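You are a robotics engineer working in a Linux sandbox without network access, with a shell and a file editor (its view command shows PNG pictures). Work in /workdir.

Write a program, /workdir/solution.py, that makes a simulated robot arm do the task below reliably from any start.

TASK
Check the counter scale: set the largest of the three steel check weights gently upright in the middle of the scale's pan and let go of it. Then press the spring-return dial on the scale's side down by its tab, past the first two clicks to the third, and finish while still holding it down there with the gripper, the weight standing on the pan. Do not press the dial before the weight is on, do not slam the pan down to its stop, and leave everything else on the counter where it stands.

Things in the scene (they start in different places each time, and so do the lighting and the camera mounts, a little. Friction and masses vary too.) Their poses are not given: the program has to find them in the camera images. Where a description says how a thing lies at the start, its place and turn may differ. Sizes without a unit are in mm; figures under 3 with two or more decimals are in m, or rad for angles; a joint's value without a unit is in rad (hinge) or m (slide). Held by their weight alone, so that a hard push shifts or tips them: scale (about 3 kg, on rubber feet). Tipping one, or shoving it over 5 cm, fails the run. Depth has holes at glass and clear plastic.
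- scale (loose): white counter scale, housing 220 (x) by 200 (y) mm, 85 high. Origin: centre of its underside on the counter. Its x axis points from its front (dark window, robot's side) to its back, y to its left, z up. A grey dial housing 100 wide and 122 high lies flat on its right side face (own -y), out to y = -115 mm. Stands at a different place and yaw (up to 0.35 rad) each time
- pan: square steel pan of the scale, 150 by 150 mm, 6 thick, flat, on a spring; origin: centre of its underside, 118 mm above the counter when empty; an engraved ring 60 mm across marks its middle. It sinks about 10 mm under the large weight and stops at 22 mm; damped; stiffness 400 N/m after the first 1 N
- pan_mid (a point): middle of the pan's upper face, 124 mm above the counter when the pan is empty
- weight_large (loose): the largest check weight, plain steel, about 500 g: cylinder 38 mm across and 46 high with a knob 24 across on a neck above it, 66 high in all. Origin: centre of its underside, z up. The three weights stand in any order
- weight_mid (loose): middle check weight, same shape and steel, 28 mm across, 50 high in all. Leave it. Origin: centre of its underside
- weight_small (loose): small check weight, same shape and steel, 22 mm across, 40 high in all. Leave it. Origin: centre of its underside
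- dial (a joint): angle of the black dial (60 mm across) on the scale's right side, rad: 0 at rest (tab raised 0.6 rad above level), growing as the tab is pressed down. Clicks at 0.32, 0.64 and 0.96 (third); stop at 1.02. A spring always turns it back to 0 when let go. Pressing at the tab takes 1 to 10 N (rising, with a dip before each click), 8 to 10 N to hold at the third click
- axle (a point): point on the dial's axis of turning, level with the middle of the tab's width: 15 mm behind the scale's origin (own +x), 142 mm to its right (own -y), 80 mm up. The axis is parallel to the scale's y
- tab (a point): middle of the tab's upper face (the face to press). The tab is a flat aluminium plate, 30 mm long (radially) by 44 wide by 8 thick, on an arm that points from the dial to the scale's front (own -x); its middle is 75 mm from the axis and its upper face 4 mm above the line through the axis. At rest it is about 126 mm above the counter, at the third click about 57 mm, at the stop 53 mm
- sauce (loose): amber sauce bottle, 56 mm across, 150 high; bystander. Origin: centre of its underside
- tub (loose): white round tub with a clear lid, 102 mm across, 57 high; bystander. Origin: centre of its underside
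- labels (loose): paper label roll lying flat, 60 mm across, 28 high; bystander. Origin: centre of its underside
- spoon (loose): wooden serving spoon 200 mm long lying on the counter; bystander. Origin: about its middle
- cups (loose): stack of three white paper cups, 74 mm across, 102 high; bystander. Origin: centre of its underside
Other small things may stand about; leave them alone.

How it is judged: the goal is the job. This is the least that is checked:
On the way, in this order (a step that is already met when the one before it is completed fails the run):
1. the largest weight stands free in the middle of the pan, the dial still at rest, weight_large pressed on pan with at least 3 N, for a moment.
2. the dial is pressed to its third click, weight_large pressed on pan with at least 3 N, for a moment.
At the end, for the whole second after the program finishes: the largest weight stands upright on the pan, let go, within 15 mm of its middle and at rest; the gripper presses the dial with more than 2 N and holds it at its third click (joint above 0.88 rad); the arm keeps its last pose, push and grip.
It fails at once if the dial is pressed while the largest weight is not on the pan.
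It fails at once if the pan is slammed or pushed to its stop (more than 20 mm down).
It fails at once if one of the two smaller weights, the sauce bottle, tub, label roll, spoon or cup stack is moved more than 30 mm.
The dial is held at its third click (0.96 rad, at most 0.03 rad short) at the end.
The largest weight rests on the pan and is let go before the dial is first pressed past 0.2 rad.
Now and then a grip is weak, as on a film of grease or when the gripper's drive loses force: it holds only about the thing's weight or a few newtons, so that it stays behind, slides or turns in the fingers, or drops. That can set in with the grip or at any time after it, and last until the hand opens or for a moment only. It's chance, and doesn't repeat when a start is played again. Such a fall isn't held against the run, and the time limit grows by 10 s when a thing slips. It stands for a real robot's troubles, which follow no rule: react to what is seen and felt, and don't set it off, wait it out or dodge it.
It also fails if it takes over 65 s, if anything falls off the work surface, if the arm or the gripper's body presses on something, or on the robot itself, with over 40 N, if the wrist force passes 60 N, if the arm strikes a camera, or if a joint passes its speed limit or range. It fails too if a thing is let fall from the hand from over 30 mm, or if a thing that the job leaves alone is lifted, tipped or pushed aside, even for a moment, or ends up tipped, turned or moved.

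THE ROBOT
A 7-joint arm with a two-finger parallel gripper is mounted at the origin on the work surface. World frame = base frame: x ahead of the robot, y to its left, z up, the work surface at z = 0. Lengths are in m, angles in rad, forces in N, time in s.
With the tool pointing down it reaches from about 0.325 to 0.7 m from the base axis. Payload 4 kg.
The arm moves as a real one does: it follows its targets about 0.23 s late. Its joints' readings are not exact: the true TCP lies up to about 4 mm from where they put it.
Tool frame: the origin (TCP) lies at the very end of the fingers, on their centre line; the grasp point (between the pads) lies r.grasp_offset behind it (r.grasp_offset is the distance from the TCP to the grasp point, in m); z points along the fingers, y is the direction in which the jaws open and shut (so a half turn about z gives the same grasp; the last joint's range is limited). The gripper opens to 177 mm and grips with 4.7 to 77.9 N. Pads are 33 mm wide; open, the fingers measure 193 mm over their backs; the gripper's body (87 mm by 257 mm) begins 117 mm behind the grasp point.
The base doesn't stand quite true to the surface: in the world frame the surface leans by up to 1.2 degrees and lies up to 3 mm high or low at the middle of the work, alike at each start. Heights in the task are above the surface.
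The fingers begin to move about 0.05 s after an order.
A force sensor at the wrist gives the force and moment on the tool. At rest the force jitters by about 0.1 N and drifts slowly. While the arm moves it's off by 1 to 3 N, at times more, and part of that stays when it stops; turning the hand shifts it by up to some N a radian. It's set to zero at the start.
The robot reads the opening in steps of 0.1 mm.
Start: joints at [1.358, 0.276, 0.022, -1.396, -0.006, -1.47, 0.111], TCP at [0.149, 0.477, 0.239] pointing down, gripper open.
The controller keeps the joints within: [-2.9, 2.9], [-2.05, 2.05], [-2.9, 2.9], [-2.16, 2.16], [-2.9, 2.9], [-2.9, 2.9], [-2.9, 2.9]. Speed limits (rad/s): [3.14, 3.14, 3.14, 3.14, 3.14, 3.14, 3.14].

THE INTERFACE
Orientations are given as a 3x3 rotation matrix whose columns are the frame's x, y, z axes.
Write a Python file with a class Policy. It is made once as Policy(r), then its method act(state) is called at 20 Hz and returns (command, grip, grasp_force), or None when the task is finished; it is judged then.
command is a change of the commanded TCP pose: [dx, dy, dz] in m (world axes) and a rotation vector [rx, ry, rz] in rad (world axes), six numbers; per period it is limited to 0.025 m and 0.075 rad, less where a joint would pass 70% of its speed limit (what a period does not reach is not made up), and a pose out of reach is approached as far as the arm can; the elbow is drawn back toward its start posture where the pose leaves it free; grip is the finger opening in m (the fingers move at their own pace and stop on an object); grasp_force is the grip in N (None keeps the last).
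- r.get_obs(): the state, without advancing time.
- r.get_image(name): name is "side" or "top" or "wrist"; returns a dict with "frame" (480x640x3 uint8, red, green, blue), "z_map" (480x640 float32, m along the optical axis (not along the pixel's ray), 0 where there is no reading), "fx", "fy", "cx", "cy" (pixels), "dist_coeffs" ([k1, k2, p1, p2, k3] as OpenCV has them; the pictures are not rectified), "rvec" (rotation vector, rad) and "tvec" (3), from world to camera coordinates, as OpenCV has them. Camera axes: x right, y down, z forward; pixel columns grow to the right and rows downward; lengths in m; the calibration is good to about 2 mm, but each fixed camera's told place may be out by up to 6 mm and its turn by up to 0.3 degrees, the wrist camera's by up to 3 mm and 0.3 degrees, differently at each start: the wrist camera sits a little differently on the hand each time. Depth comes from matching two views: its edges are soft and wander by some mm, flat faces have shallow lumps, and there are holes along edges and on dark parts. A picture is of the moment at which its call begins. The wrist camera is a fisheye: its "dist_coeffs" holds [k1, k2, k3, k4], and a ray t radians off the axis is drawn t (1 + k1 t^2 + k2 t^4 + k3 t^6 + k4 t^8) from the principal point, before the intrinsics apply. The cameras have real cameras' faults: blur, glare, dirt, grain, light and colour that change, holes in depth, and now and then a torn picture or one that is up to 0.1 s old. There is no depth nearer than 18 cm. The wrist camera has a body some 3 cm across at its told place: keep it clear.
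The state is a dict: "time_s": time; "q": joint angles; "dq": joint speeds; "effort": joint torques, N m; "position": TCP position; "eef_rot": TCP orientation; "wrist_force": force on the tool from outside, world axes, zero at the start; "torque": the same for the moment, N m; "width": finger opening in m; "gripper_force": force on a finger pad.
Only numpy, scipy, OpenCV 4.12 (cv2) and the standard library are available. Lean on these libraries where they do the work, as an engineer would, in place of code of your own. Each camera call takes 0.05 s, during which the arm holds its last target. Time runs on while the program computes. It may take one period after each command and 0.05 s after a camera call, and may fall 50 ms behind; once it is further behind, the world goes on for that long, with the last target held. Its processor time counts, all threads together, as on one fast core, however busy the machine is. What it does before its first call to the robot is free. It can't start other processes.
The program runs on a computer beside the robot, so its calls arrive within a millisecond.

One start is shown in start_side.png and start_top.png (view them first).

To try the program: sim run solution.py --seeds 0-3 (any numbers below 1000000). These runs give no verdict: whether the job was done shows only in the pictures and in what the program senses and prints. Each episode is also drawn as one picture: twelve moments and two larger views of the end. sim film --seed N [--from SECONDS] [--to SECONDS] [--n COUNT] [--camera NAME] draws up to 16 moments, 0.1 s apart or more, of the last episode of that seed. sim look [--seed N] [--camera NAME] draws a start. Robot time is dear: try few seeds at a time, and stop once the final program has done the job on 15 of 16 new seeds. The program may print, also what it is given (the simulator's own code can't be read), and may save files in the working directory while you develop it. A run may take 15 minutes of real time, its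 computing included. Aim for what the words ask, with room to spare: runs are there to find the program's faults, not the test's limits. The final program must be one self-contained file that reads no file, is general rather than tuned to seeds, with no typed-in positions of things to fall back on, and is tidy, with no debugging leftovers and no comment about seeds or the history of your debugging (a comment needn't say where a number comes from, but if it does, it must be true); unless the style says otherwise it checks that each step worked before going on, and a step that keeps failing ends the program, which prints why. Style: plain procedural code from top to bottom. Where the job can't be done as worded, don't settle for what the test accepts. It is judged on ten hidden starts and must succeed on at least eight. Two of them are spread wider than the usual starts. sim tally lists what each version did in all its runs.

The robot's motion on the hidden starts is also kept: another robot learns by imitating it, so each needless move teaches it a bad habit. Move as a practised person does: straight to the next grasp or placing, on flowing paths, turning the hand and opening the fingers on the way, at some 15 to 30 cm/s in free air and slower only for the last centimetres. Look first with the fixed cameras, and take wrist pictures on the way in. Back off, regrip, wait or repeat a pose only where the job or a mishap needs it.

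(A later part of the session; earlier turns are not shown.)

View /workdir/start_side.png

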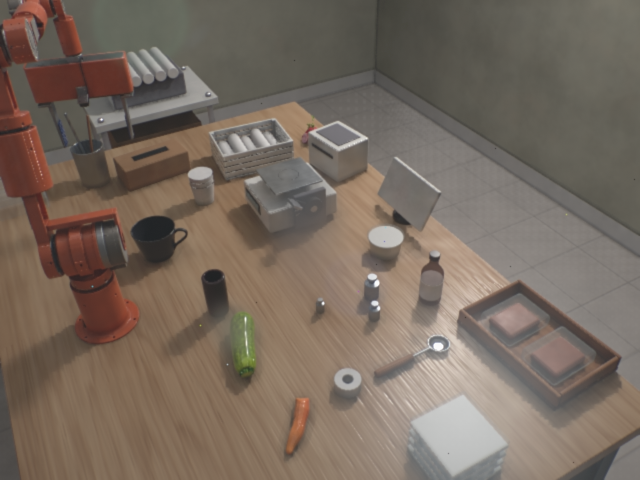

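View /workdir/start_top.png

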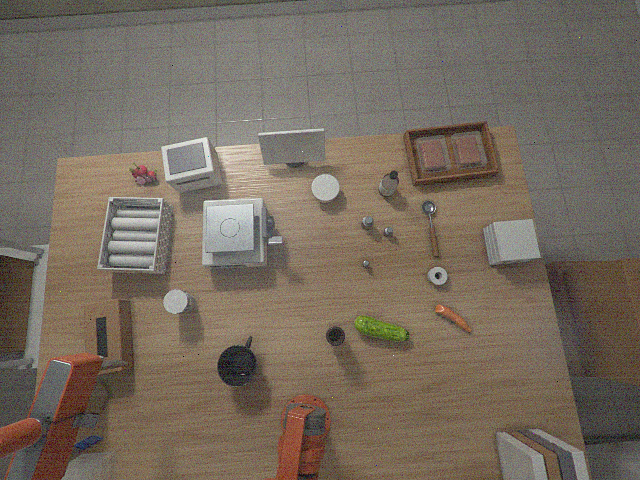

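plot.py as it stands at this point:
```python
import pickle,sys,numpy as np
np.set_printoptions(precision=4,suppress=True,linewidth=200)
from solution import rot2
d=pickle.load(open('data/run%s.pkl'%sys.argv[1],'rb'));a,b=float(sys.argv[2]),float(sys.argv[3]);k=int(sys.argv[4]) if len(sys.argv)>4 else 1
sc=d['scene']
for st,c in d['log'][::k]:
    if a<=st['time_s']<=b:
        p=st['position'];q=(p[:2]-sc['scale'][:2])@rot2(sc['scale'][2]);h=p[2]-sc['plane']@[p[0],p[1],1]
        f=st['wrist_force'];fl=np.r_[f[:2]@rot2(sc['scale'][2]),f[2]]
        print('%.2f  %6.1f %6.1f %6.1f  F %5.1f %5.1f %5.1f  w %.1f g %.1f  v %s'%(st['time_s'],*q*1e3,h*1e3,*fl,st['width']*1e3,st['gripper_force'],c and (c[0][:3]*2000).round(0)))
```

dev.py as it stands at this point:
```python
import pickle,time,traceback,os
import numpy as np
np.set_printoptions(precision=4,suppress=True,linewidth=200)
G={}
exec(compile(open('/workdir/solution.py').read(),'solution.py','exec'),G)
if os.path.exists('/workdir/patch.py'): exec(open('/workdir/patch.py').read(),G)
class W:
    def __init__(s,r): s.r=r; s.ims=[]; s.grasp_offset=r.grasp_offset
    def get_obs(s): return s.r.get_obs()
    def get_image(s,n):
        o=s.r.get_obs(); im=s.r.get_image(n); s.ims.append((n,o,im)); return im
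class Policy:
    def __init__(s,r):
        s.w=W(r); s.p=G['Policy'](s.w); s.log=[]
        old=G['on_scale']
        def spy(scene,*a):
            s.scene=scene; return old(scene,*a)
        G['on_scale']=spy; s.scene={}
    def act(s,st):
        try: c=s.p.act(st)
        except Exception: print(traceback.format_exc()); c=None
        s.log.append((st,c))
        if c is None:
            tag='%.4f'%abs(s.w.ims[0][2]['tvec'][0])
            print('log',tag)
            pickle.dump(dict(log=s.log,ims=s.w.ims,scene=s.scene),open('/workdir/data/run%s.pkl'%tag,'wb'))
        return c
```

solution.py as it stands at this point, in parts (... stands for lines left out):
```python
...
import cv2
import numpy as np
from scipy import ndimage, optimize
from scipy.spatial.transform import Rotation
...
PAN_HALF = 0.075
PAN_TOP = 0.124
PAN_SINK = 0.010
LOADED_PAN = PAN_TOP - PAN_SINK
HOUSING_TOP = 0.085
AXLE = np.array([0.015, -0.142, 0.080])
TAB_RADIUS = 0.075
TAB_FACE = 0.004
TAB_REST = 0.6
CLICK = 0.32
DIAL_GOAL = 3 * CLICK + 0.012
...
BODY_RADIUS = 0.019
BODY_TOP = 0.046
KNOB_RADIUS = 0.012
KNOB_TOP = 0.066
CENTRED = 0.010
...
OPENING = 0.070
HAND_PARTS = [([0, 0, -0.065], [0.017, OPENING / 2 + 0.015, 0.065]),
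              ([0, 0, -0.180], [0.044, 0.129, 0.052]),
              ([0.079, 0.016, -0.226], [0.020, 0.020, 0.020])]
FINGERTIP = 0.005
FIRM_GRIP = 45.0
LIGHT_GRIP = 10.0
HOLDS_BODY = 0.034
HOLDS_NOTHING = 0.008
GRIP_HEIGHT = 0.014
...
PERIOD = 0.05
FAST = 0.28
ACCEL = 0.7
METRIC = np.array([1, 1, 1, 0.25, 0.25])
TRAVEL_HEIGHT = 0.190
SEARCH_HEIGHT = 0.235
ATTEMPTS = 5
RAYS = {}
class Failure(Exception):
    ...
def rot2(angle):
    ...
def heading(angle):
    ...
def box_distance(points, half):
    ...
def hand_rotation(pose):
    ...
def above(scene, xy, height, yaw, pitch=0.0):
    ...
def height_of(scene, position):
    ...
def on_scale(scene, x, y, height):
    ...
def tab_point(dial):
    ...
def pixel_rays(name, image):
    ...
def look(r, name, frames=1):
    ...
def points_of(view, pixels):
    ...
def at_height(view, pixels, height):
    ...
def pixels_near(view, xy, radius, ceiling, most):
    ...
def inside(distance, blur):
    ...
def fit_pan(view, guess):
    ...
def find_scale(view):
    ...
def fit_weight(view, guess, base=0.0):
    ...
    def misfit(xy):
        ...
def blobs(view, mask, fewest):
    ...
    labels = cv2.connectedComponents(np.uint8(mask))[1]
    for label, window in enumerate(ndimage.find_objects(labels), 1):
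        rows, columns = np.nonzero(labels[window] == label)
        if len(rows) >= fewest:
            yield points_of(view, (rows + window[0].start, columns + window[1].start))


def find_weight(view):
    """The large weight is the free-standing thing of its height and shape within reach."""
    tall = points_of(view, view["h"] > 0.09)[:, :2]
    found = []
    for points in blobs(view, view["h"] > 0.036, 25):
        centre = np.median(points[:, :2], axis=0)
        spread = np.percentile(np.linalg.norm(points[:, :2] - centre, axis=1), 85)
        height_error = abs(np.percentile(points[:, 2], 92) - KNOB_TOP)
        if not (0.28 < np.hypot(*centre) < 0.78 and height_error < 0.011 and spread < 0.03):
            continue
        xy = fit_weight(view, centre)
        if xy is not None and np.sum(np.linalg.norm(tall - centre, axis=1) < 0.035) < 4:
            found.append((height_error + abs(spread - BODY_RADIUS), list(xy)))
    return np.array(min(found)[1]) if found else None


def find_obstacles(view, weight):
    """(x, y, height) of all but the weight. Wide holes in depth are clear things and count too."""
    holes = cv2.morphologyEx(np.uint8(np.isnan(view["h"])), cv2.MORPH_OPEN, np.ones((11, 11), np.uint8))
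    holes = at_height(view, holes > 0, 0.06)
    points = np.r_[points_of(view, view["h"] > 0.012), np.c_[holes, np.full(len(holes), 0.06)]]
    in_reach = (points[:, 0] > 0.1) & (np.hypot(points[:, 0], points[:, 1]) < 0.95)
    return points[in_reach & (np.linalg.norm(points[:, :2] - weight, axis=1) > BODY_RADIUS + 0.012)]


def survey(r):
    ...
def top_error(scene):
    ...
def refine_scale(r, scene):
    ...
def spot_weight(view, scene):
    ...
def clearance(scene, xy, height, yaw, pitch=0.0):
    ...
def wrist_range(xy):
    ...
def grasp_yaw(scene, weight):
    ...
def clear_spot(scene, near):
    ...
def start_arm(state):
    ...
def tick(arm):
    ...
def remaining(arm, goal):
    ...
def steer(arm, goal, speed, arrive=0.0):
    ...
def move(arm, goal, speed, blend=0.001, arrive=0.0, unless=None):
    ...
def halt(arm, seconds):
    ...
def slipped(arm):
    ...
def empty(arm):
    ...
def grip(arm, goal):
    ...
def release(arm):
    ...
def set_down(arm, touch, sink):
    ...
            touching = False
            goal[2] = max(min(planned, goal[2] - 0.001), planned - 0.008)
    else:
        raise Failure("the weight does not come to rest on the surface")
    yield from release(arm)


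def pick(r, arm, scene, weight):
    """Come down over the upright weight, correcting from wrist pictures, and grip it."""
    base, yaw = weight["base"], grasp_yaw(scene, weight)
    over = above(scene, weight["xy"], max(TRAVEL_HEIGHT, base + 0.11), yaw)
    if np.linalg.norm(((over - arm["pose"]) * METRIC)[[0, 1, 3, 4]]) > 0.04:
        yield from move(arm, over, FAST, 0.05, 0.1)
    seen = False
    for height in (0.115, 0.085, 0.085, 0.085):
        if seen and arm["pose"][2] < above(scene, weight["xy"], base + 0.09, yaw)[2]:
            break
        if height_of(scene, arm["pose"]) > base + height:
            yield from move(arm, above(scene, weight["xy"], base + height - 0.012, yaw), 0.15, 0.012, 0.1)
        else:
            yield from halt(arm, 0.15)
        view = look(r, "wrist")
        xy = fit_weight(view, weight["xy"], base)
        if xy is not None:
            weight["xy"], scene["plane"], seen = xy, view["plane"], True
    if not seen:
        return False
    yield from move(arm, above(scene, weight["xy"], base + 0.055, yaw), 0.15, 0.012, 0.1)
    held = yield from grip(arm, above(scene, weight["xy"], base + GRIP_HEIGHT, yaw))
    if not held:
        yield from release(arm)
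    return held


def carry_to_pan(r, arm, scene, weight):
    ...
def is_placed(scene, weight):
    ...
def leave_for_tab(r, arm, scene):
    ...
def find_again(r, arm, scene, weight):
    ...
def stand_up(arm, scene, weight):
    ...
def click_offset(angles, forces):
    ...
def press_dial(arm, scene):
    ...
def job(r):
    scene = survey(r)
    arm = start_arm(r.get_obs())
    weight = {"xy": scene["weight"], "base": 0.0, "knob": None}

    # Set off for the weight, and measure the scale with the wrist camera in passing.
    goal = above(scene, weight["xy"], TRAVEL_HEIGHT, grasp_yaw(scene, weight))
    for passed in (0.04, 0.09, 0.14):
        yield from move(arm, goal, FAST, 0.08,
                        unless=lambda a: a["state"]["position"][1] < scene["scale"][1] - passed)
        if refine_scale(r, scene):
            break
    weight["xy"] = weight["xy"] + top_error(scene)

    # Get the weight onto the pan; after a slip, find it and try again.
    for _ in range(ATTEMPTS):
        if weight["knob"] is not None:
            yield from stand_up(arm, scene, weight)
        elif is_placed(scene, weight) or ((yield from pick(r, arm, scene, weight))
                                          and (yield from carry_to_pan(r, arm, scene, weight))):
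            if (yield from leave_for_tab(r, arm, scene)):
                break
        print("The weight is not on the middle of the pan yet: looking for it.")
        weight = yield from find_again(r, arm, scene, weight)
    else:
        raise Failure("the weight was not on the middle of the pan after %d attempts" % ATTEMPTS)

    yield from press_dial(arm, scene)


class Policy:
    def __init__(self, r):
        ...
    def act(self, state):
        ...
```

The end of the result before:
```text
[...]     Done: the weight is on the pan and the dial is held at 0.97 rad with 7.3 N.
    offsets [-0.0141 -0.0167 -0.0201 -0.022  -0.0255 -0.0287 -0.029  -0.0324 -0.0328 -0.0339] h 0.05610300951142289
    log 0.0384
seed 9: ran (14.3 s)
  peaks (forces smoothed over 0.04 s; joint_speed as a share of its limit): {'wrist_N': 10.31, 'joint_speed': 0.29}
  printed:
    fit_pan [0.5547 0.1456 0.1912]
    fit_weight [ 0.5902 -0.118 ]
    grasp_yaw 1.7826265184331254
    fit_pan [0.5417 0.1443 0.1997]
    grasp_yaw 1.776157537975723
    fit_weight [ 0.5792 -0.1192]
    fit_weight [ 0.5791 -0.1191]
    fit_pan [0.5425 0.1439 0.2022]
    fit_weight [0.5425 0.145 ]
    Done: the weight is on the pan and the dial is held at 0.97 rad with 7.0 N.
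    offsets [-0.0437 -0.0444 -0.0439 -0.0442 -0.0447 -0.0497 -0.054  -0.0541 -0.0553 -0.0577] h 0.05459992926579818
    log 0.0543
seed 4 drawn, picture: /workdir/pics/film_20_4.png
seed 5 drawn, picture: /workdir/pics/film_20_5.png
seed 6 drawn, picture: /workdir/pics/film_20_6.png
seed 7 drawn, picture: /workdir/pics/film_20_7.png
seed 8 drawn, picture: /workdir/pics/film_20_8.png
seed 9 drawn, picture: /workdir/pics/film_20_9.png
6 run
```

```bash
cd /workdir; python3 - <<'E'
s=open('solution.py').read()
def rep(a,b):
    global s
    assert s.count(a)==1,a
    s=s.replace(a,b)
rep('''def find_weight(view):
    """The large weight is the free-standing thing of its height and shape within reach."""
    tall = points_of(view, view["h"] > 0.09)[:, :2]
''','''def clear_things(view):
    """Points standing in for glass and clear plastic, which leave wide holes in depth."""
    holes = cv2.morphologyEx(np.uint8(np.isnan(view["h"])), cv2.MORPH_OPEN, np.ones((11, 11), np.uint8))
    places = at_height(view, holes > 0, 0.06)
    return np.c_[places, np.full(len(places), 0.06)]


def find_weight(view):
    """The large weight has its own height and shape and is not part of anything tall or clear."""
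    others = np.r_[points_of(view, view["h"] > 0.09), clear_things(view)][:, :2]
''')
rep('''        xy = fit_weight(view, centre)
        if xy is not None and np.sum(np.linalg.norm(tall - centre, axis=1) < 0.035) < 4:
''','''        if np.sum(np.linalg.norm(others - centre, axis=1) < 0.028) > 3:
            continue
        xy = fit_weight(view, centre)
        if xy is not None:
''')
rep('''    """(x, y, height) of all but the weight. Wide holes in depth are clear things and count too."""
    holes = cv2.morphologyEx(np.uint8(np.isnan(view["h"])), cv2.MORPH_OPEN, np.ones((11, 11), np.uint8))
    holes = at_height(view, holes > 0, 0.06)
    points = np.r_[points_of(view, view["h"] > 0.012), np.c_[holes, np.full(len(holes), 0.06)]]
''','''    """(x, y, height) of everything within reach but the weight."""
    points = np.r_[points_of(view, view["h"] > 0.012), clear_things(view)]
''')
rep('''def pick(r, arm, scene, weight):''','''def pick(r, arm, scene, weight, yaw):''')
rep('''    base, yaw = weight["base"], grasp_yaw(scene, weight)
''','''    base = weight["base"]
''')
rep('''    goal = above(scene, weight["xy"], TRAVEL_HEIGHT, grasp_yaw(scene, weight))
''','''    yaw = grasp_yaw(scene, weight)
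    goal = above(scene, weight["xy"], TRAVEL_HEIGHT, yaw)
''')
rep("pick(r, arm, scene, weight))","pick(r, arm, scene, weight, yaw))")
rep('''        weight = yield from find_again(r, arm, scene, weight)
''','''        weight = yield from find_again(r, arm, scene, weight)
        yaw = grasp_yaw(scene, weight)
''')
open('solution.py','w').write(s)
s=open('dev.py').read()
rep('''        s.log.append''','''        if c is not None and 'fault' in G: c=G['fault'](st,c)
        s.log.append''')
open('dev.py','w').write(s)
E
cp patch.py patch0.py
cat > patch_probe.py <<'E'
_pd2=press_dial
def press_dial(arm,scene):
    yield from _pd2(arm,scene)
    arm['velocity']*=0
    yield from halt(arm,1.0)
    h0=height_of(scene,arm['state']['position']);f0=arm['lift'][-1]
    for i in range(80):
        arm['velocity']=np.r_[rot2(scene['scale'][2])@[.0016,0],-.004,0,0]
        yield from tick(arm)
        if arm['lift'][-1]>f0+5: break
    print('PROBE rest h',h0,'f',f0,'stop after mm',1e3*(h0-height_of(scene,arm['state']['position'])))
E
cat > patch_fault.py <<'E'
FS={}
def fault(st,c):
    if st['gripper_force']>20 and st['width']>.03 and 'p0' not in FS: FS['p0']=st['position'].copy()
    if 'p0' in FS and 't' not in FS:
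        d=st['position']-FS['p0']
        if TRIG(d,st): FS['t']=st['time_s']; print('FAULT at',st['time_s'],st['position'])
    if 't' in FS and st['time_s']<FS['t']+DUR and c[1]<.01: return c[0],.040,c[2]
    return c
E
(cat patch0.py patch_probe.py patch_fault.py; echo 'TRIG=lambda d,st:d[2]>0.002; DUR=.4') > patch.py; sim run dev.py --seeds 6-7
(cat patch0.py patch_probe.py patch_fault.py; echo 'TRIG=lambda d,st:d[1]>0.03; DUR=.3') > patch.py; sim run dev.py --seeds 3-4
```

```text
seed 6: ran (23.6 s)
  peaks (forces smoothed over 0.04 s; joint_speed as a share of its limit): {'wrist_N': 20.4, 'joint_speed': 0.28}
  printed:
    fit_pan [ 0.4764  0.1698 -0.0872]
    fit_weight [ 0.541  -0.1501]
    grasp_yaw 1.4692975014552105
    fit_pan [ 0.4739  0.1716 -0.0803]
    fit_weight [ 0.5407 -0.1455]
    fit_weight [ 0.5409 -0.1456]
    FAULT at 5.25 [ 0.5376 -0.1446  0.0252]
    The weight is not on the middle of the pan yet: looking for it.
    fit_weight [ 0.5346 -0.145 ]
    grasp_yaw 1.475137225327145
    fit_weight [ 0.5346 -0.1449]
    fit_weight [ 0.5347 -0.1451]
    The weight is not on the middle of the pan yet: looking for it.
    fit_weight [ 0.5325 -0.145 ]
    grasp_yaw 1.4741523864789603
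    fit_weight [ 0.5328 -0.1452]
    fit_weight [ 0.533  -0.1451]
    fit_pan [ 0.4742  0.1718 -0.0836]
    fit_weight [0.4734 0.1733]
    Done: the weight is on the pan and the dial is held at 0.98 rad with 7.3 N.
    offsets [-0.0511 -0.0474 -0.0478 -0.0536 -0.055  -0.0602 -0.067  -0.0681 -0.07   -0.07  ] h 0.053261281717806905
    PROBE rest h 0.05249121214285321 f 7.534861225855129 stop after mm 3.071082784354709
    log 0.1042
seed 7: ran (21.45 s)
  peaks (forces smoothed over 0.04 s; joint_speed as a share of its limit): {'wrist_N': 20.17, 'joint_speed': 0.36}
  printed:
    fit_pan [ 0.4962  0.1513 -0.1858]
    fit_weight [ 0.4236 -0.3117]
    grasp_yaw 1.3456455181789357
    fit_pan [ 0.4904  0.1544 -0.1853]
    fit_weight [ 0.42   -0.3045]
    fit_weight [ 0.4199 -0.3044]
    FAULT at 5.5 [ 0.4181 -0.303   0.0252]
    The weight is not on the middle of the pan yet: looking for it.
    fit_weight [ 0.4141 -0.3007]
    grasp_yaw 1.3519141589297148
    fit_weight [ 0.4139 -0.3009]
    fit_weight [ 0.4138 -0.3007]
    fit_pan [ 0.4913  0.1545 -0.1835]
    fit_weight [0.4887 0.1561]
    Done: the weight is on the pan and the dial is held at 0.98 rad with 6.6 N.
    offsets [-0.0338 -0.0336 -0.0333 -0.0321 -0.0324 -0.0412 -0.0449 -0.0483 -0.0493 -0.0493] h 0.054950201619059696
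    PROBE rest h 0.054262514981095536 f 7.9148069948920385 stop after mm 3.5247695017232292
    log 0.1232
seed 6 drawn, picture: /workdir/pics/film_22_6.png
seed 7 drawn, picture: /workdir/pics/film_22_7.png
2 run
seed 3: ran (11.4 s)
  peaks (forces smoothed over 0.04 s; joint_speed as a share of its limit): {'wrist_N': 8.04, 'joint_speed': 0.34}
  printed:
    fit_pan [0.6146 0.0621 0.0583]
    fit_weight [ 0.5033 -0.3185]
    grasp_yaw 1.655893791256282
    fit_pan [0.6074 0.0663 0.0597]
    fit_weight [ 0.4994 -0.3142]
    fit_weight [ 0.4993 -0.3145]
    FAULT at 6.7 [ 0.5086 -0.2798  0.1957]
    The weight is not on the middle of the pan yet: looking for it.
    spot_weight None
    fit_weight None
    spot_weight {'xy': array([ 0.5865, -0.2185], dtype=float32), 'base': 0.0, 'knob': np.float64(0.44205470187075574)}
    spot_weight {'xy': array([ 0.5793, -0.2135], dtype=float32), 'base': 0.0, 'knob': np.float64(0.4402062275857354)}
    spot_weight {'xy': array([ 0.5797, -0.214 ], dtype=float32), 'base': 0.0, 'knob': np.float64(0.37584102994614715)}
    grasp_yaw 1.9864025676250487
    Stopped: the fallen weight lies too close to something else to be gripped
    log 0.0741
seed 4: ran (43.56 s, 0.16 s of it while the program computed)
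  peaks (forces smoothed over 0.04 s; joint_speed as a share of its limit): {'wrist_N': 17.94, 'joint_speed': 0.4}
  printed:
    fit_pan [ 0.6806  0.0312 -0.2937]
    fit_weight [ 0.4363 -0.284 ]
    grasp_yaw 1.2829613892038094
    fit_pan [ 0.6758  0.0371 -0.2863]
    fit_weight [ 0.4379 -0.2797]
    fit_weight [ 0.4379 -0.2798]
    FAULT at 6.5 [ 0.4636 -0.2435  0.1957]
    The weight is not on the middle of the pan yet: looking for it.
    spot_weight None
    fit_weight None
    spot_weight {'xy': array([ 0.4334, -0.1579], dtype=float32), 'base': 0.0, 'knob': np.float64(2.7458060103089816)}
    fit_weight None
    spot_weight {'xy': array([ 0.4349, -0.1484], dtype=float32), 'base': 0.0, 'knob': np.float64(2.6488931345071087)}
    fit_weight None
    spot_weight {'xy': array([ 0.4349, -0.1488], dtype=float32), 'base': 0.0, 'knob': np.float64(2.6720182396338115)}
    grasp_yaw 1.290220345258715
    clear_spot (array([ 0.42, -0.  ]), np.float64(1.5707963267948963))
    The weight is not on the middle of the pan yet: looking for it.
    fit_weight [0.4213 0.0037]
    grasp_yaw 1.268808730260281
    fit_weight [0.4207 0.0045]
    fit_weight [0.421 0.004]
    fit_pan [ 0.6782  0.0357 -0.2855]
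    fit_weight [0.6774 0.0373]
    Done: the weight is on the pan and the dial is held at 0.96 rad with 8.1 N.
    offsets [0.0213 0.0195 0.0244 0.0252 0.0181 0.0113 0.0116 0.0098 0.0092] h 0.05978787627856522
    PROBE rest h 0.05972214642652658 f 8.374657997371406 stop after mm 4.113917480798541
    log 0.1172
seed 3 drawn, picture: /workdir/pics/film_24_3.png
seed 4 drawn, picture: /workdir/pics/film_24_4.png
2 run
```

```bash
cd /workdir; python3 plot.py 0.1042 4.6 12.2 | awk 'NR<22 || NR>45' | cut -c1-90
```

View /workdir/pics/film_24_3.png

View /workdir/pics/film_24_4.png

```text
4.60    92.7 -310.9   22.3  F  -0.8  -0.4   0.2  w 70.0 g 0.0  v [ 0.  0. -1.]
4.65    92.8 -310.8   20.5  F  -0.7  -0.1   0.2  w 70.0 g 0.0  v [0. 0. 1.]
4.70    92.8 -310.8   19.2  F  -0.6  -0.1   0.2  w 70.0 g 0.0  v [0. 0. 1.]
4.75    92.8 -310.8   18.2  F  -0.6  -0.2   0.1  w 65.7 g 0.0  v [0. 0. 0.]
4.80    92.9 -310.8   17.6  F  -0.5  -0.0   0.3  w 57.7 g 0.0  v [0. 0. 0.]
4.85    92.8 -310.8   17.1  F  -0.4   0.2   0.1  w 48.3 g 0.0  v [0. 0. 0.]
4.90    93.0 -310.8   16.7  F  -2.6   1.7   2.7  w 38.6 g 2.1  v [0. 0. 0.]
4.95    93.2 -310.8   16.6  F  -0.6   0.5   4.3  w 37.1 g 45.0  v [0. 0. 4.]
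5.00    93.2 -310.8   16.6  F  -0.7   0.7   7.5  w 37.1 g 45.0  v [0. 0. 7.]
5.05    93.2 -310.8   16.6  F  -0.9   0.7   8.6  w 37.1 g 45.0  v [ 0.  0. 11.]
5.10    93.3 -310.8   16.6  F  -0.7   0.3   4.8  w 37.1 g 45.0  v [ 0.  0. 14.]
5.15    93.3 -310.8   16.7  F  -0.5  -0.1  -3.4  w 37.1 g 45.0  v [ 0.  0. 18.]
5.20    92.2 -310.5   17.5  F   0.2  -0.3  -6.2  w 37.1 g 45.0  v [ 0.  0. 21.]
5.25    89.7 -310.0   20.2  F  -0.9   0.2  -6.9  w 37.1 g 45.0  v [ 0.  0. 22.]
5.30    87.2 -309.8   25.1  F  -1.1   0.4  -7.3  w 37.1 g 45.0  v [ 0.  0. 22.]
5.35    87.7 -310.1   32.6  F  -0.6   0.3  -2.3  w 38.9 g 0.2  v [ 0.  0. 18.]
5.40    89.6 -310.6   41.9  F  -1.7  -0.7   0.3  w 39.6 g 0.0  v [ 0.  0. 15.]
5.45    90.4 -310.6   51.0  F   0.4  -0.1   0.1  w 39.9 g 0.0  v [ 0.  0. 12.]
5.50    91.4 -310.7   60.3  F   0.3  -0.1   1.3  w 39.9 g 0.0  v [0. 0. 8.]
5.55    91.9 -310.8   69.1  F   0.2  -0.5   2.0  w 39.9 g 0.0  v [0. 0. 4.]
5.60    92.1 -310.8   77.2  F  -0.3  -0.1   1.1  w 39.9 g 0.0  v [0. 0. 1.]
6.85    93.4 -310.7   78.0  F  -0.2   0.2  -0.3  w 70.0 g 0.0  v [ 0.  0. 11.]
6.90    92.6 -310.5   79.0  F  -0.4  -0.7  -1.1  w 70.0 g 0.0  v [ 0. -0.  9.]
6.95    91.3 -310.3   82.3  F  -0.5   0.4   0.0  w 70.0 g 0.0  v [ 0. -0.  6.]
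7.00    90.8 -310.4   87.0  F  -1.9  -0.2   0.0  w 70.0 g 0.0  v [ 1. -0.  3.]
7.05    91.7 -310.5   92.1  F  -1.0   0.4   0.7  w 70.0 g 0.0  v [0. 0. 0.]
7.10    92.5 -310.6   96.8  F  -0.8   0.3   0.8  w 70.0 g 0.0  v [0. 0. 0.]
7.15    93.1 -310.6  100.7  F  -0.3  -0.3   0.6  w 70.0 g 0.0  v [0. 0. 0.]
7.20    93.4 -310.7  103.6  F  -0.1  -0.2   0.2  w 70.0 g 0.0  v [0. 0. 0.]
7.25    93.6 -310.6  105.6  F  -0.5   0.2  -0.1  w 70.0 g 0.0  v [0. 0. 0.]
7.30    93.7 -310.6  107.0  F  -0.4   0.3   0.8  w 70.0 g 0.0  v [0. 0. 0.]
7.35    93.8 -310.6  107.9  F  -0.6   0.0   0.4  w 70.0 g 0.0  v [0. 0. 0.]
7.45    93.8 -310.6  109.0  F  -0.4   0.1   0.0  w 70.0 g 0.0  v [0. 0. 0.]
7.50    93.9 -310.6  109.3  F  -0.4  -0.2  -0.2  w 70.0 g 0.0  v [0. 0. 0.]
7.55    93.9 -310.6  109.5  F  -0.3  -0.2  -0.1  w 70.0 g 0.0  v [-1.  0. -3.]
7.65    94.0 -310.6  109.7  F  -0.3  -0.0  -0.0  w 70.0 g 0.0  v [-1.  0. -7.]
7.70    94.1 -310.6  109.8  F  -0.2   0.2   0.3  w 70.0 g 0.0  v [ -2.   0. -10.]
7.75    94.2 -310.7  109.8  F  -0.1   0.1   0.1  w 70.0 g 0.0  v [ -3.   0. -14.]
7.80    94.7 -310.8  109.5  F  -0.3  -0.0   0.9  w 70.0 g 0.0  v [ -3.   0. -15.]
7.85    95.4 -310.9  107.8  F  -0.3   0.1   1.1  w 70.0 g 0.0  v [ -3.   0. -14.]
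7.90    95.6 -310.9  104.8  F  -0.2  -0.3   1.0  w 70.0 g 0.0  v [ -1.   0. -15.]
8.00    93.0 -310.9   95.9  F   0.1  -0.3  -0.5  w 70.0 g 0.0  v [ -1.   0. -15.]
8.05    91.0 -310.8   90.9  F  -0.2  -0.3  -0.1  w 70.0 g 0.0  v [ -0.   0. -12.]
8.10    89.1 -310.8   85.5  F  -2.2  -0.8   0.8  w 70.0 g 0.0  v [ -0.   0. -12.]
8.15    88.4 -310.8   79.5  F  -0.8   0.1   0.8  w 70.0 g 0.0  v [ -0.   0. -12.]
8.20    87.9 -310.9   73.4  F  -0.7  -0.1   0.5  w 70.0 g 0.0  v [ -0.   0. -12.]
8.25    87.5 -311.0   67.1  F   0.2   0.3  -1.4  w 70.0 g 0.0  v [ -0.   0. -12.]
8.30    87.2 -311.0   60.9  F  -0.8  -0.4  -0.8  w 70.0 g 0.0  v [ -0.   0. -12.]
8.35    87.0 -311.0   54.8  F  -0.3  -0.5   0.8  w 70.0 g 0.0  v [ -0.   0. -10.]
8.40    86.9 -311.0   48.6  F  -0.7   0.4  -0.1  w 70.0 g 0.0  v [-0.  0. -8.]
8.45    86.7 -310.9   42.5  F  -0.8   0.4   0.1  w 70.0 g 0.0  v [ 0.  0. -5.]
8.50    86.6 -310.9   36.7  F  -0.7   0.3  -0.0  w 70.0 g 0.0  v [ 0.  0. -2.]
8.55    86.5 -310.9   31.4  F  -0.7   0.1   0.5  w 70.0 g 0.0  v [ 0.  0. -1.]
8.60    86.3 -310.8   26.9  F  -1.0   0.2  -0.2  w 70.0 g 0.0  v [ 0. -0. -0.]
8.65    86.3 -310.7   23.4  F  -0.3   0.1   0.2  w 70.0 g 0.0  v [ 0. -0. -1.]
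8.70    86.3 -310.6   20.8  F  -0.4   0.0   0.6  w 70.0 g 0.0  v [0. 0. 2.]
8.75    86.4 -310.5   18.9  F  -0.5   0.0   0.4  w 70.0 g 0.0  v [0. 0. 1.]
8.80    86.4 -310.4   17.6  F  -0.5  -0.0  -0.3  w 65.7 g 0.0  v [0. 0. 0.]
8.85    86.5 -310.3   16.9  F  -0.7  -0.1   0.3  w 57.7 g 0.0  v [0. 0. 0.]
8.90    86.6 -310.2   16.6  F  -0.5  -0.3   0.3  w 48.3 g 0.0  v [0. 0. 0.]
8.95    86.8 -310.1   16.4  F  -4.5   0.9   2.4  w 38.6 g 3.4  v [0. 0. 0.]
9.00    87.1 -310.1   16.5  F  -0.4   0.0   0.5  w 37.1 g 45.0  v [0. 0. 4.]
9.05    87.1 -310.1   16.4  F  -0.4   0.0   1.2  w 37.1 g 45.0  v [0. 0. 7.]
9.10    87.1 -310.1   16.4  F  -0.4   0.1   1.5  w 37.1 g 45.0  v [ 0.  0. 11.]
9.15    87.1 -310.1   16.4  F  -0.4   0.3   1.8  w 37.1 g 45.0  v [ 0.  0. 14.]
9.20    87.1 -310.1   16.4  F  -0.3   0.1   1.3  w 37.4 g 24.0  v [ 0.  0. 18.]
9.25    86.0 -310.0   17.1  F   0.6  -0.9  -2.9  w 37.4 g 21.5  v [ 0.  0. 21.]
9.30    83.9 -309.7   19.8  F   0.1   0.1  -3.2  w 37.4 g 21.1  v [ 0.  0. 22.]
9.35    83.6 -309.8   25.2  F   0.2   0.5  -3.7  w 37.4 g 21.1  v [ 0.  0. 22.]
9.40    83.6 -309.9   32.5  F   0.4   0.3  -3.2  w 37.1 g 21.1  v [ 0.  0. 22.]
9.45    83.6 -309.9   40.8  F  -0.8   1.3   5.4  w 34.6 g 17.2  v [ 0.  0. 22.]
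9.50    84.4 -310.1   50.2  F  -1.9  -0.0  -2.1  w 23.1 g 20.9  v [ 0.  0. 18.]
9.55    85.5 -310.1   59.4  F  -0.2   0.5  -2.3  w 22.3 g 20.8  v [ 0.  0. 15.]
9.60    84.7 -310.1   69.7  F  -2.3   0.3   1.3  w 8.5 g 0.0  v [ 0.  0. 12.]
9.65    85.2 -310.2   79.6  F   0.2   0.4  -0.2  w 3.0 g 0.0  v [0. 0. 8.]
9.70    85.5 -310.3   88.9  F  -0.2   0.1  -0.1  w 1.0 g 0.0  v [0. 0. 4.]
9.75    85.6 -310.3   97.3  F  -0.5  -0.6   0.5  w 0.4 g 0.0  v [0. 0. 1.]
9.80    85.6 -310.3  104.6  F  -0.1   0.1   1.4  w 0.4 g 0.0  v [0. 0. 0.]
9.85    85.6 -310.3  110.4  F  -1.0   0.2   0.2  w 0.4 g 0.0  v [0. 0. 0.]
9.90    85.7 -310.4  115.0  F  -0.6   1.0   0.7  w 4.8 g 0.0  v [0. 0. 0.]
9.95    85.9 -310.3  118.4  F  -0.7  -0.3  -0.2  w 12.8 g 0.0  v [0. 0. 0.]
10.00    85.9 -310.3  120.7  F  -0.6   0.3  -0.1  w 22.2 g 0.0  v [0. 0. 0.]
10.05    85.9 -310.3  122.4  F  -0.5   0.5   0.5  w 31.9 g 0.0  v [0. 0. 0.]
10.10    86.0 -310.3  123.5  F  -0.7   0.3   0.6  w 41.9 g 0.0  v [0. 0. 0.]
10.15    86.0 -310.3  124.3  F  -0.3   0.0   0.6  w 51.7 g 0.0  v [0. 0. 0.]
10.20    86.1 -310.4  124.9  F  -0.4  -0.2   0.3  w 61.7 g 0.0  v [0. 0. 0.]
10.25    86.1 -310.4  125.3  F  -0.3  -0.1   0.2  w 67.0 g 0.0  v [0. 0. 0.]
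10.30    86.2 -310.4  125.6  F  -0.3  -0.1   0.0  w 69.0 g 0.0  v [0. 0. 0.]
10.35    86.2 -310.4  125.8  F  -0.7   0.0  -0.1  w 69.6 g 0.0  v [0. 0. 0.]
10.40    86.3 -310.4  125.9  F  -0.8  -0.1   0.0  w 69.9 g 0.0  v [-0. -0. -3.]
10.50    86.4 -310.4  126.1  F  -0.6   0.1   0.2  w 70.0 g 0.0  v [-1. -0. -7.]
10.55    86.4 -310.4  126.2  F  -0.5   0.0   0.1  w 70.0 g 0.0  v [ -1.  -0. -10.]
10.60    86.4 -310.4  126.1  F  -0.6  -0.0   0.1  w 70.0 g 0.0  v [ -0.  -0. -14.]
10.70    88.1 -310.6  125.0  F   0.0  -0.6   0.4  w 70.0 g 0.0  v [ -0.  -0. -15.]
10.75    88.4 -310.7  123.4  F  -0.6  -0.7   0.3  w 70.0 g 0.0  v [ -1.  -0. -15.]
10.80    88.3 -310.7  120.6  F  -0.2  -0.2   0.4  w 70.0 g 0.0  v [ -1.  -0. -15.]
10.85    87.8 -310.6  115.9  F   0.0  -0.4   1.0  w 70.0 g 0.0  v [ -1.  -0. -14.]
10.90    87.2 -310.5  110.0  F  -0.4  -0.8   1.5  w 70.0 g 0.0  v [ -0.   0. -15.]
11.00    86.0 -310.4   97.0  F  -0.2   0.2   0.6  w 70.0 g 0.0  v [ -0.  -0. -15.]
11.05    85.5 -310.4   91.3  F  -1.1   0.4   0.3  w 70.0 g 0.0  v [ -0.  -0. -12.]
11.10    85.2 -310.9   85.6  F  -1.2  -0.1   0.7  w 70.0 g 0.0  v [  0.  -0. -12.]
11.15    85.0 -311.4   79.6  F   0.7   0.6   0.5  w 70.0 g 0.0  v [  0.   0. -12.]
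11.20    84.7 -311.7   73.4  F   0.7  -0.1   0.2  w 70.0 g 0.0  v [  0.   0. -12.]
11.25    84.6 -311.9   67.3  F  -0.2  -0.2  -0.0  w 70.0 g 0.0  v [  0.   0. -12.]
11.30    84.5 -311.9   61.2  F  -1.0  -0.6   0.2  w 70.0 g 0.0  v [  0.   0. -12.]
11.35    84.5 -311.8   55.1  F  -0.3   0.3   0.2  w 70.0 g 0.0  v [  0.   0. -11.]
11.40    84.5 -311.6   49.0  F  -0.7   0.3   0.5  w 70.0 g 0.0  v [ 0.  0. -8.]
11.45    84.5 -311.4   43.0  F  -0.5   0.4   0.4  w 70.0 g 0.0  v [ 0.  0. -5.]
11.50    84.5 -311.1   37.2  F  -0.2   0.1   0.6  w 70.0 g 0.0  v [ 0.  0. -2.]
11.55    84.5 -310.9   31.9  F  -0.4   0.1   0.3  w 70.0 g 0.0  v [ 0. -0. -1.]
11.60    84.4 -310.7   27.3  F  -0.4  -0.4  -0.0  w 70.0 g 0.0  v [ 0. -0. -0.]
11.65    84.4 -310.6   23.7  F  -0.2  -0.5  -0.1  w 70.0 g 0.0  v [ 0. -0. -1.]
11.70    84.5 -310.5   21.1  F   0.1   0.1   0.1  w 70.0 g 0.0  v [0. 0. 3.]
11.75    84.6 -310.5   19.1  F   0.0   0.0   0.2  w 70.0 g 0.0  v [0. 0. 1.]
11.80    84.7 -310.5   17.9  F  -0.2  -0.1   0.2  w 65.7 g 0.0  v [0. 0. 0.]
11.85    84.7 -310.5   17.2  F  -0.1   0.1   0.1  w 57.7 g 0.0  v [0. 0. 0.]
11.90    84.8 -310.5   16.9  F  -0.7  -0.0   0.1  w 48.3 g 0.0  v [0. 0. 0.]
11.95    84.9 -310.5   16.8  F  -0.6  -0.2   0.0  w 38.6 g 0.2  v [0. 0. 0.]
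12.00    85.2 -310.6   16.8  F  -0.5   0.1  -0.0  w 37.1 g 45.0  v [0. 0. 4.]
12.05    85.2 -310.6   16.8  F  -0.5   0.2   0.1  w 37.1 g 45.0  v [0. 0. 7.]
12.10    85.2 -310.6   16.8  F  -0.5   0.1   0.1  w 37.1 g 45.0  v [ 0.  0. 11.]
12.15    85.2 -310.5   16.8  F  -0.4   0.1   0.2  w 37.1 g 45.0  v [ 0.  0. 14.]
12.20    85.2 -310.6   16.8  F  -0.3   0.1   0.1  w 37.1 g 45.0  v [ 0.  0. 18.]
```

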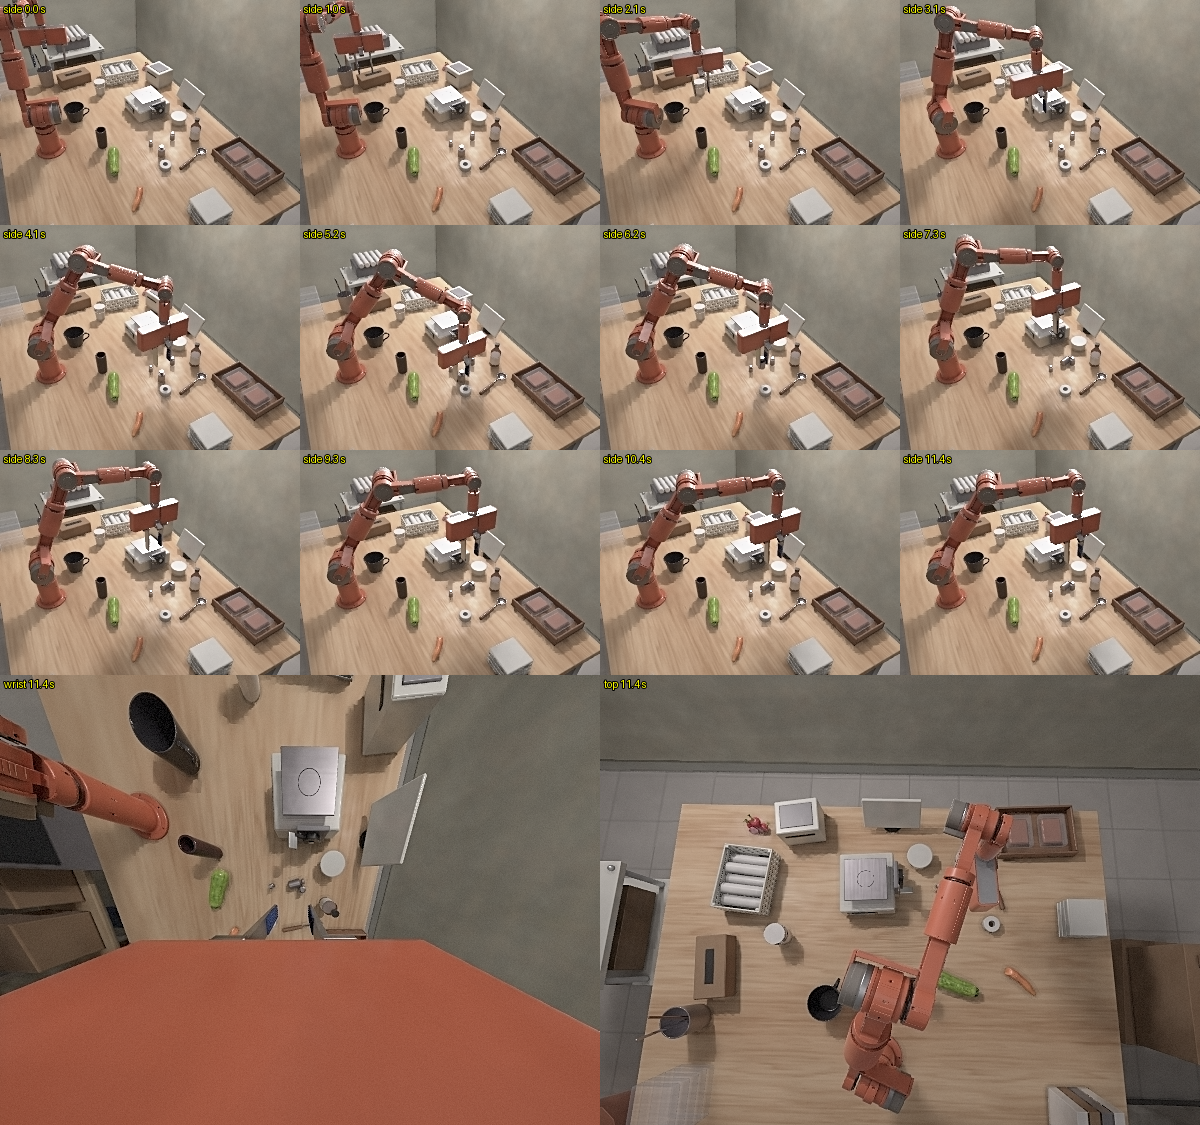

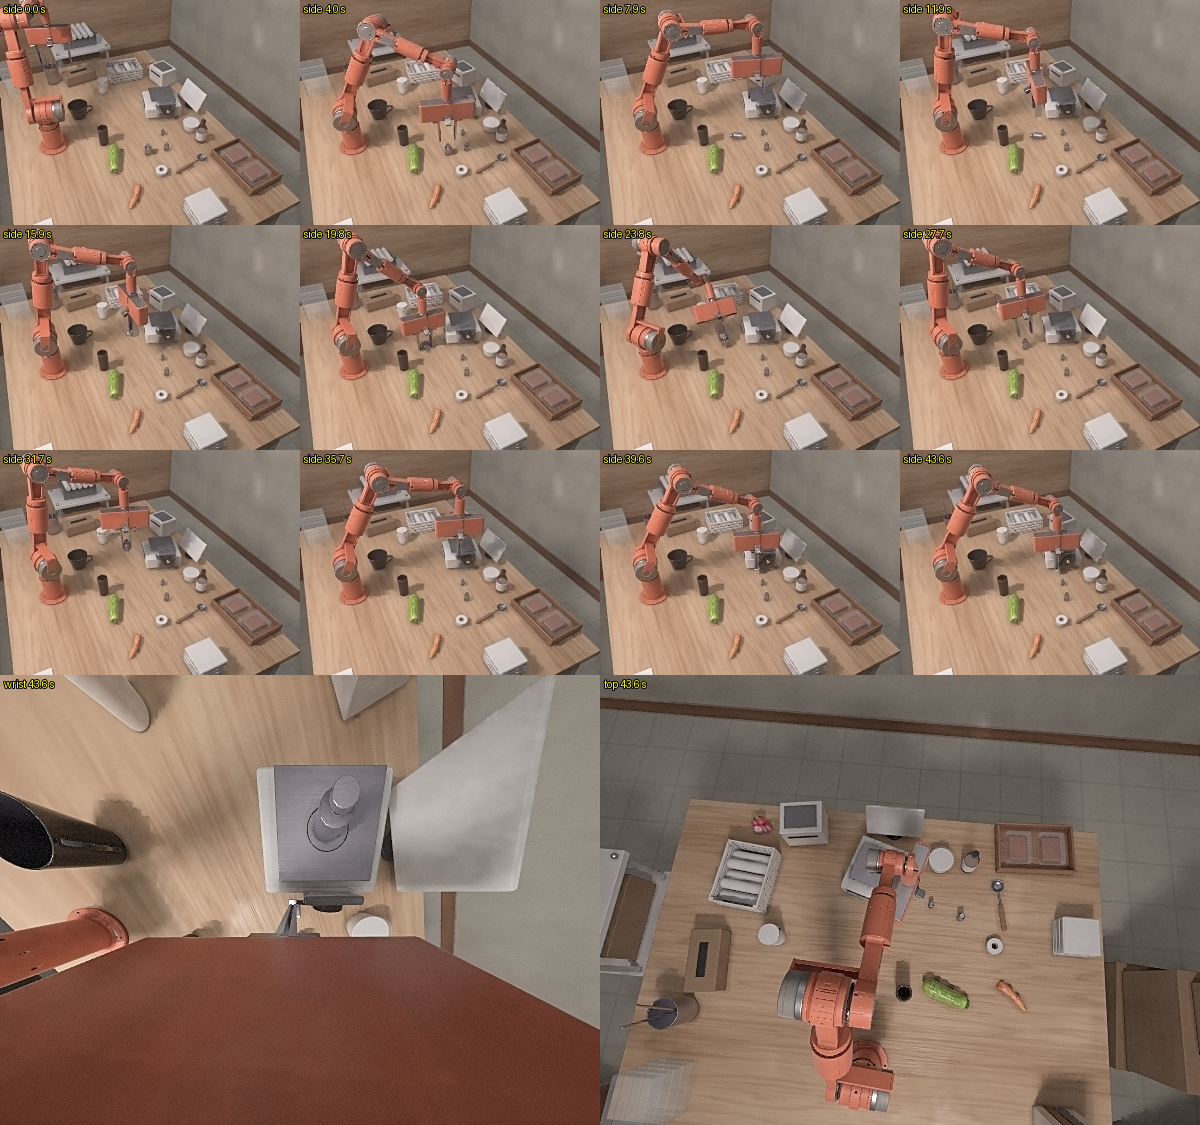

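```bash
cd /workdir; cat > t6.py <<'E'
import pickle,glob,time
from solution import *
np.set_printoptions(precision=4,suppress=True,linewidth=200)
for f in sorted(glob.glob('data/run*')):
    d=pickle.load(open(f,'rb'));sc=d['scene'];out=[]
    for n,o,im in d['ims']:
        if n!='wrist':continue
        class R:
            def get_image(s,n): return im
        t=time.process_time();v=look(R(),'wrist');t=time.process_time()-t
        h=v['h'];m=(abs(h)<.02)&(v['x']>.2)&(v['x']<.75)&(abs(v['y'])<.5)
        s='%.2f/%.1f'%((abs(h[m])<.003).mean(),1e3*(v['plane']@[.55,0,1]))
        for xy,b in((sc.get('weight',[0,0])+(top_error(sc) if 'top_scale' in sc else 0),0),(sc['scale'][:2],.114)):
            w=fit_weight(v,xy,b)
            if w is not None:
                al=np.ones(h.shape,bool);p=at_height(v,al,b+.064);k=np.linalg.norm(p-w,axis=1)<.011
                s+='(%s holes %.2f)'%('P' if b else 'W',np.isnan(h[al][k]).mean())
        out.append(s)
    L=np.array([[st['position'][2],st['wrist_force'][2],st['gripper_force']] for st,c in d['log']]);i=np.argmax(L[:,2]>30)
    print(f[-10:],round(t,3),' '.join(out[:7]),'| load',(L[i-4:i-1,1].mean()-L[i:i+12,1]).round(1))
E
OMP_NUM_THREADS=1 python3 t6.py
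```

```text
0.0260.pkl 0.007 0.97/-0.8 0.97/0.8(W holes 0.01) 0.98/0.9(W holes 0.11) 0.97/0.6 0.97/0.6(P holes 0.01) | load [-3.5 -6.7 -8.4 -4.   4.2  6.4  6.6  5.7  6.   4.7  6.3  6. ]
Traceback (most recent call last):
  File "/workdir/t6.py", line 13, in <module>
    for xy,b in((sc.get('weight',[0,0])+(top_error(sc) if 'top_scale' in sc else 0),0),(sc['scale'][:2],.114)):
                 ~~~~~~~~~~~~~~~~~~~~~~^^~~~~~~~~~~~~~~~~~~~~~~~~~~~~~~~~~~~~~~~~~~
TypeError: can only concatenate list (not "int") to list
```

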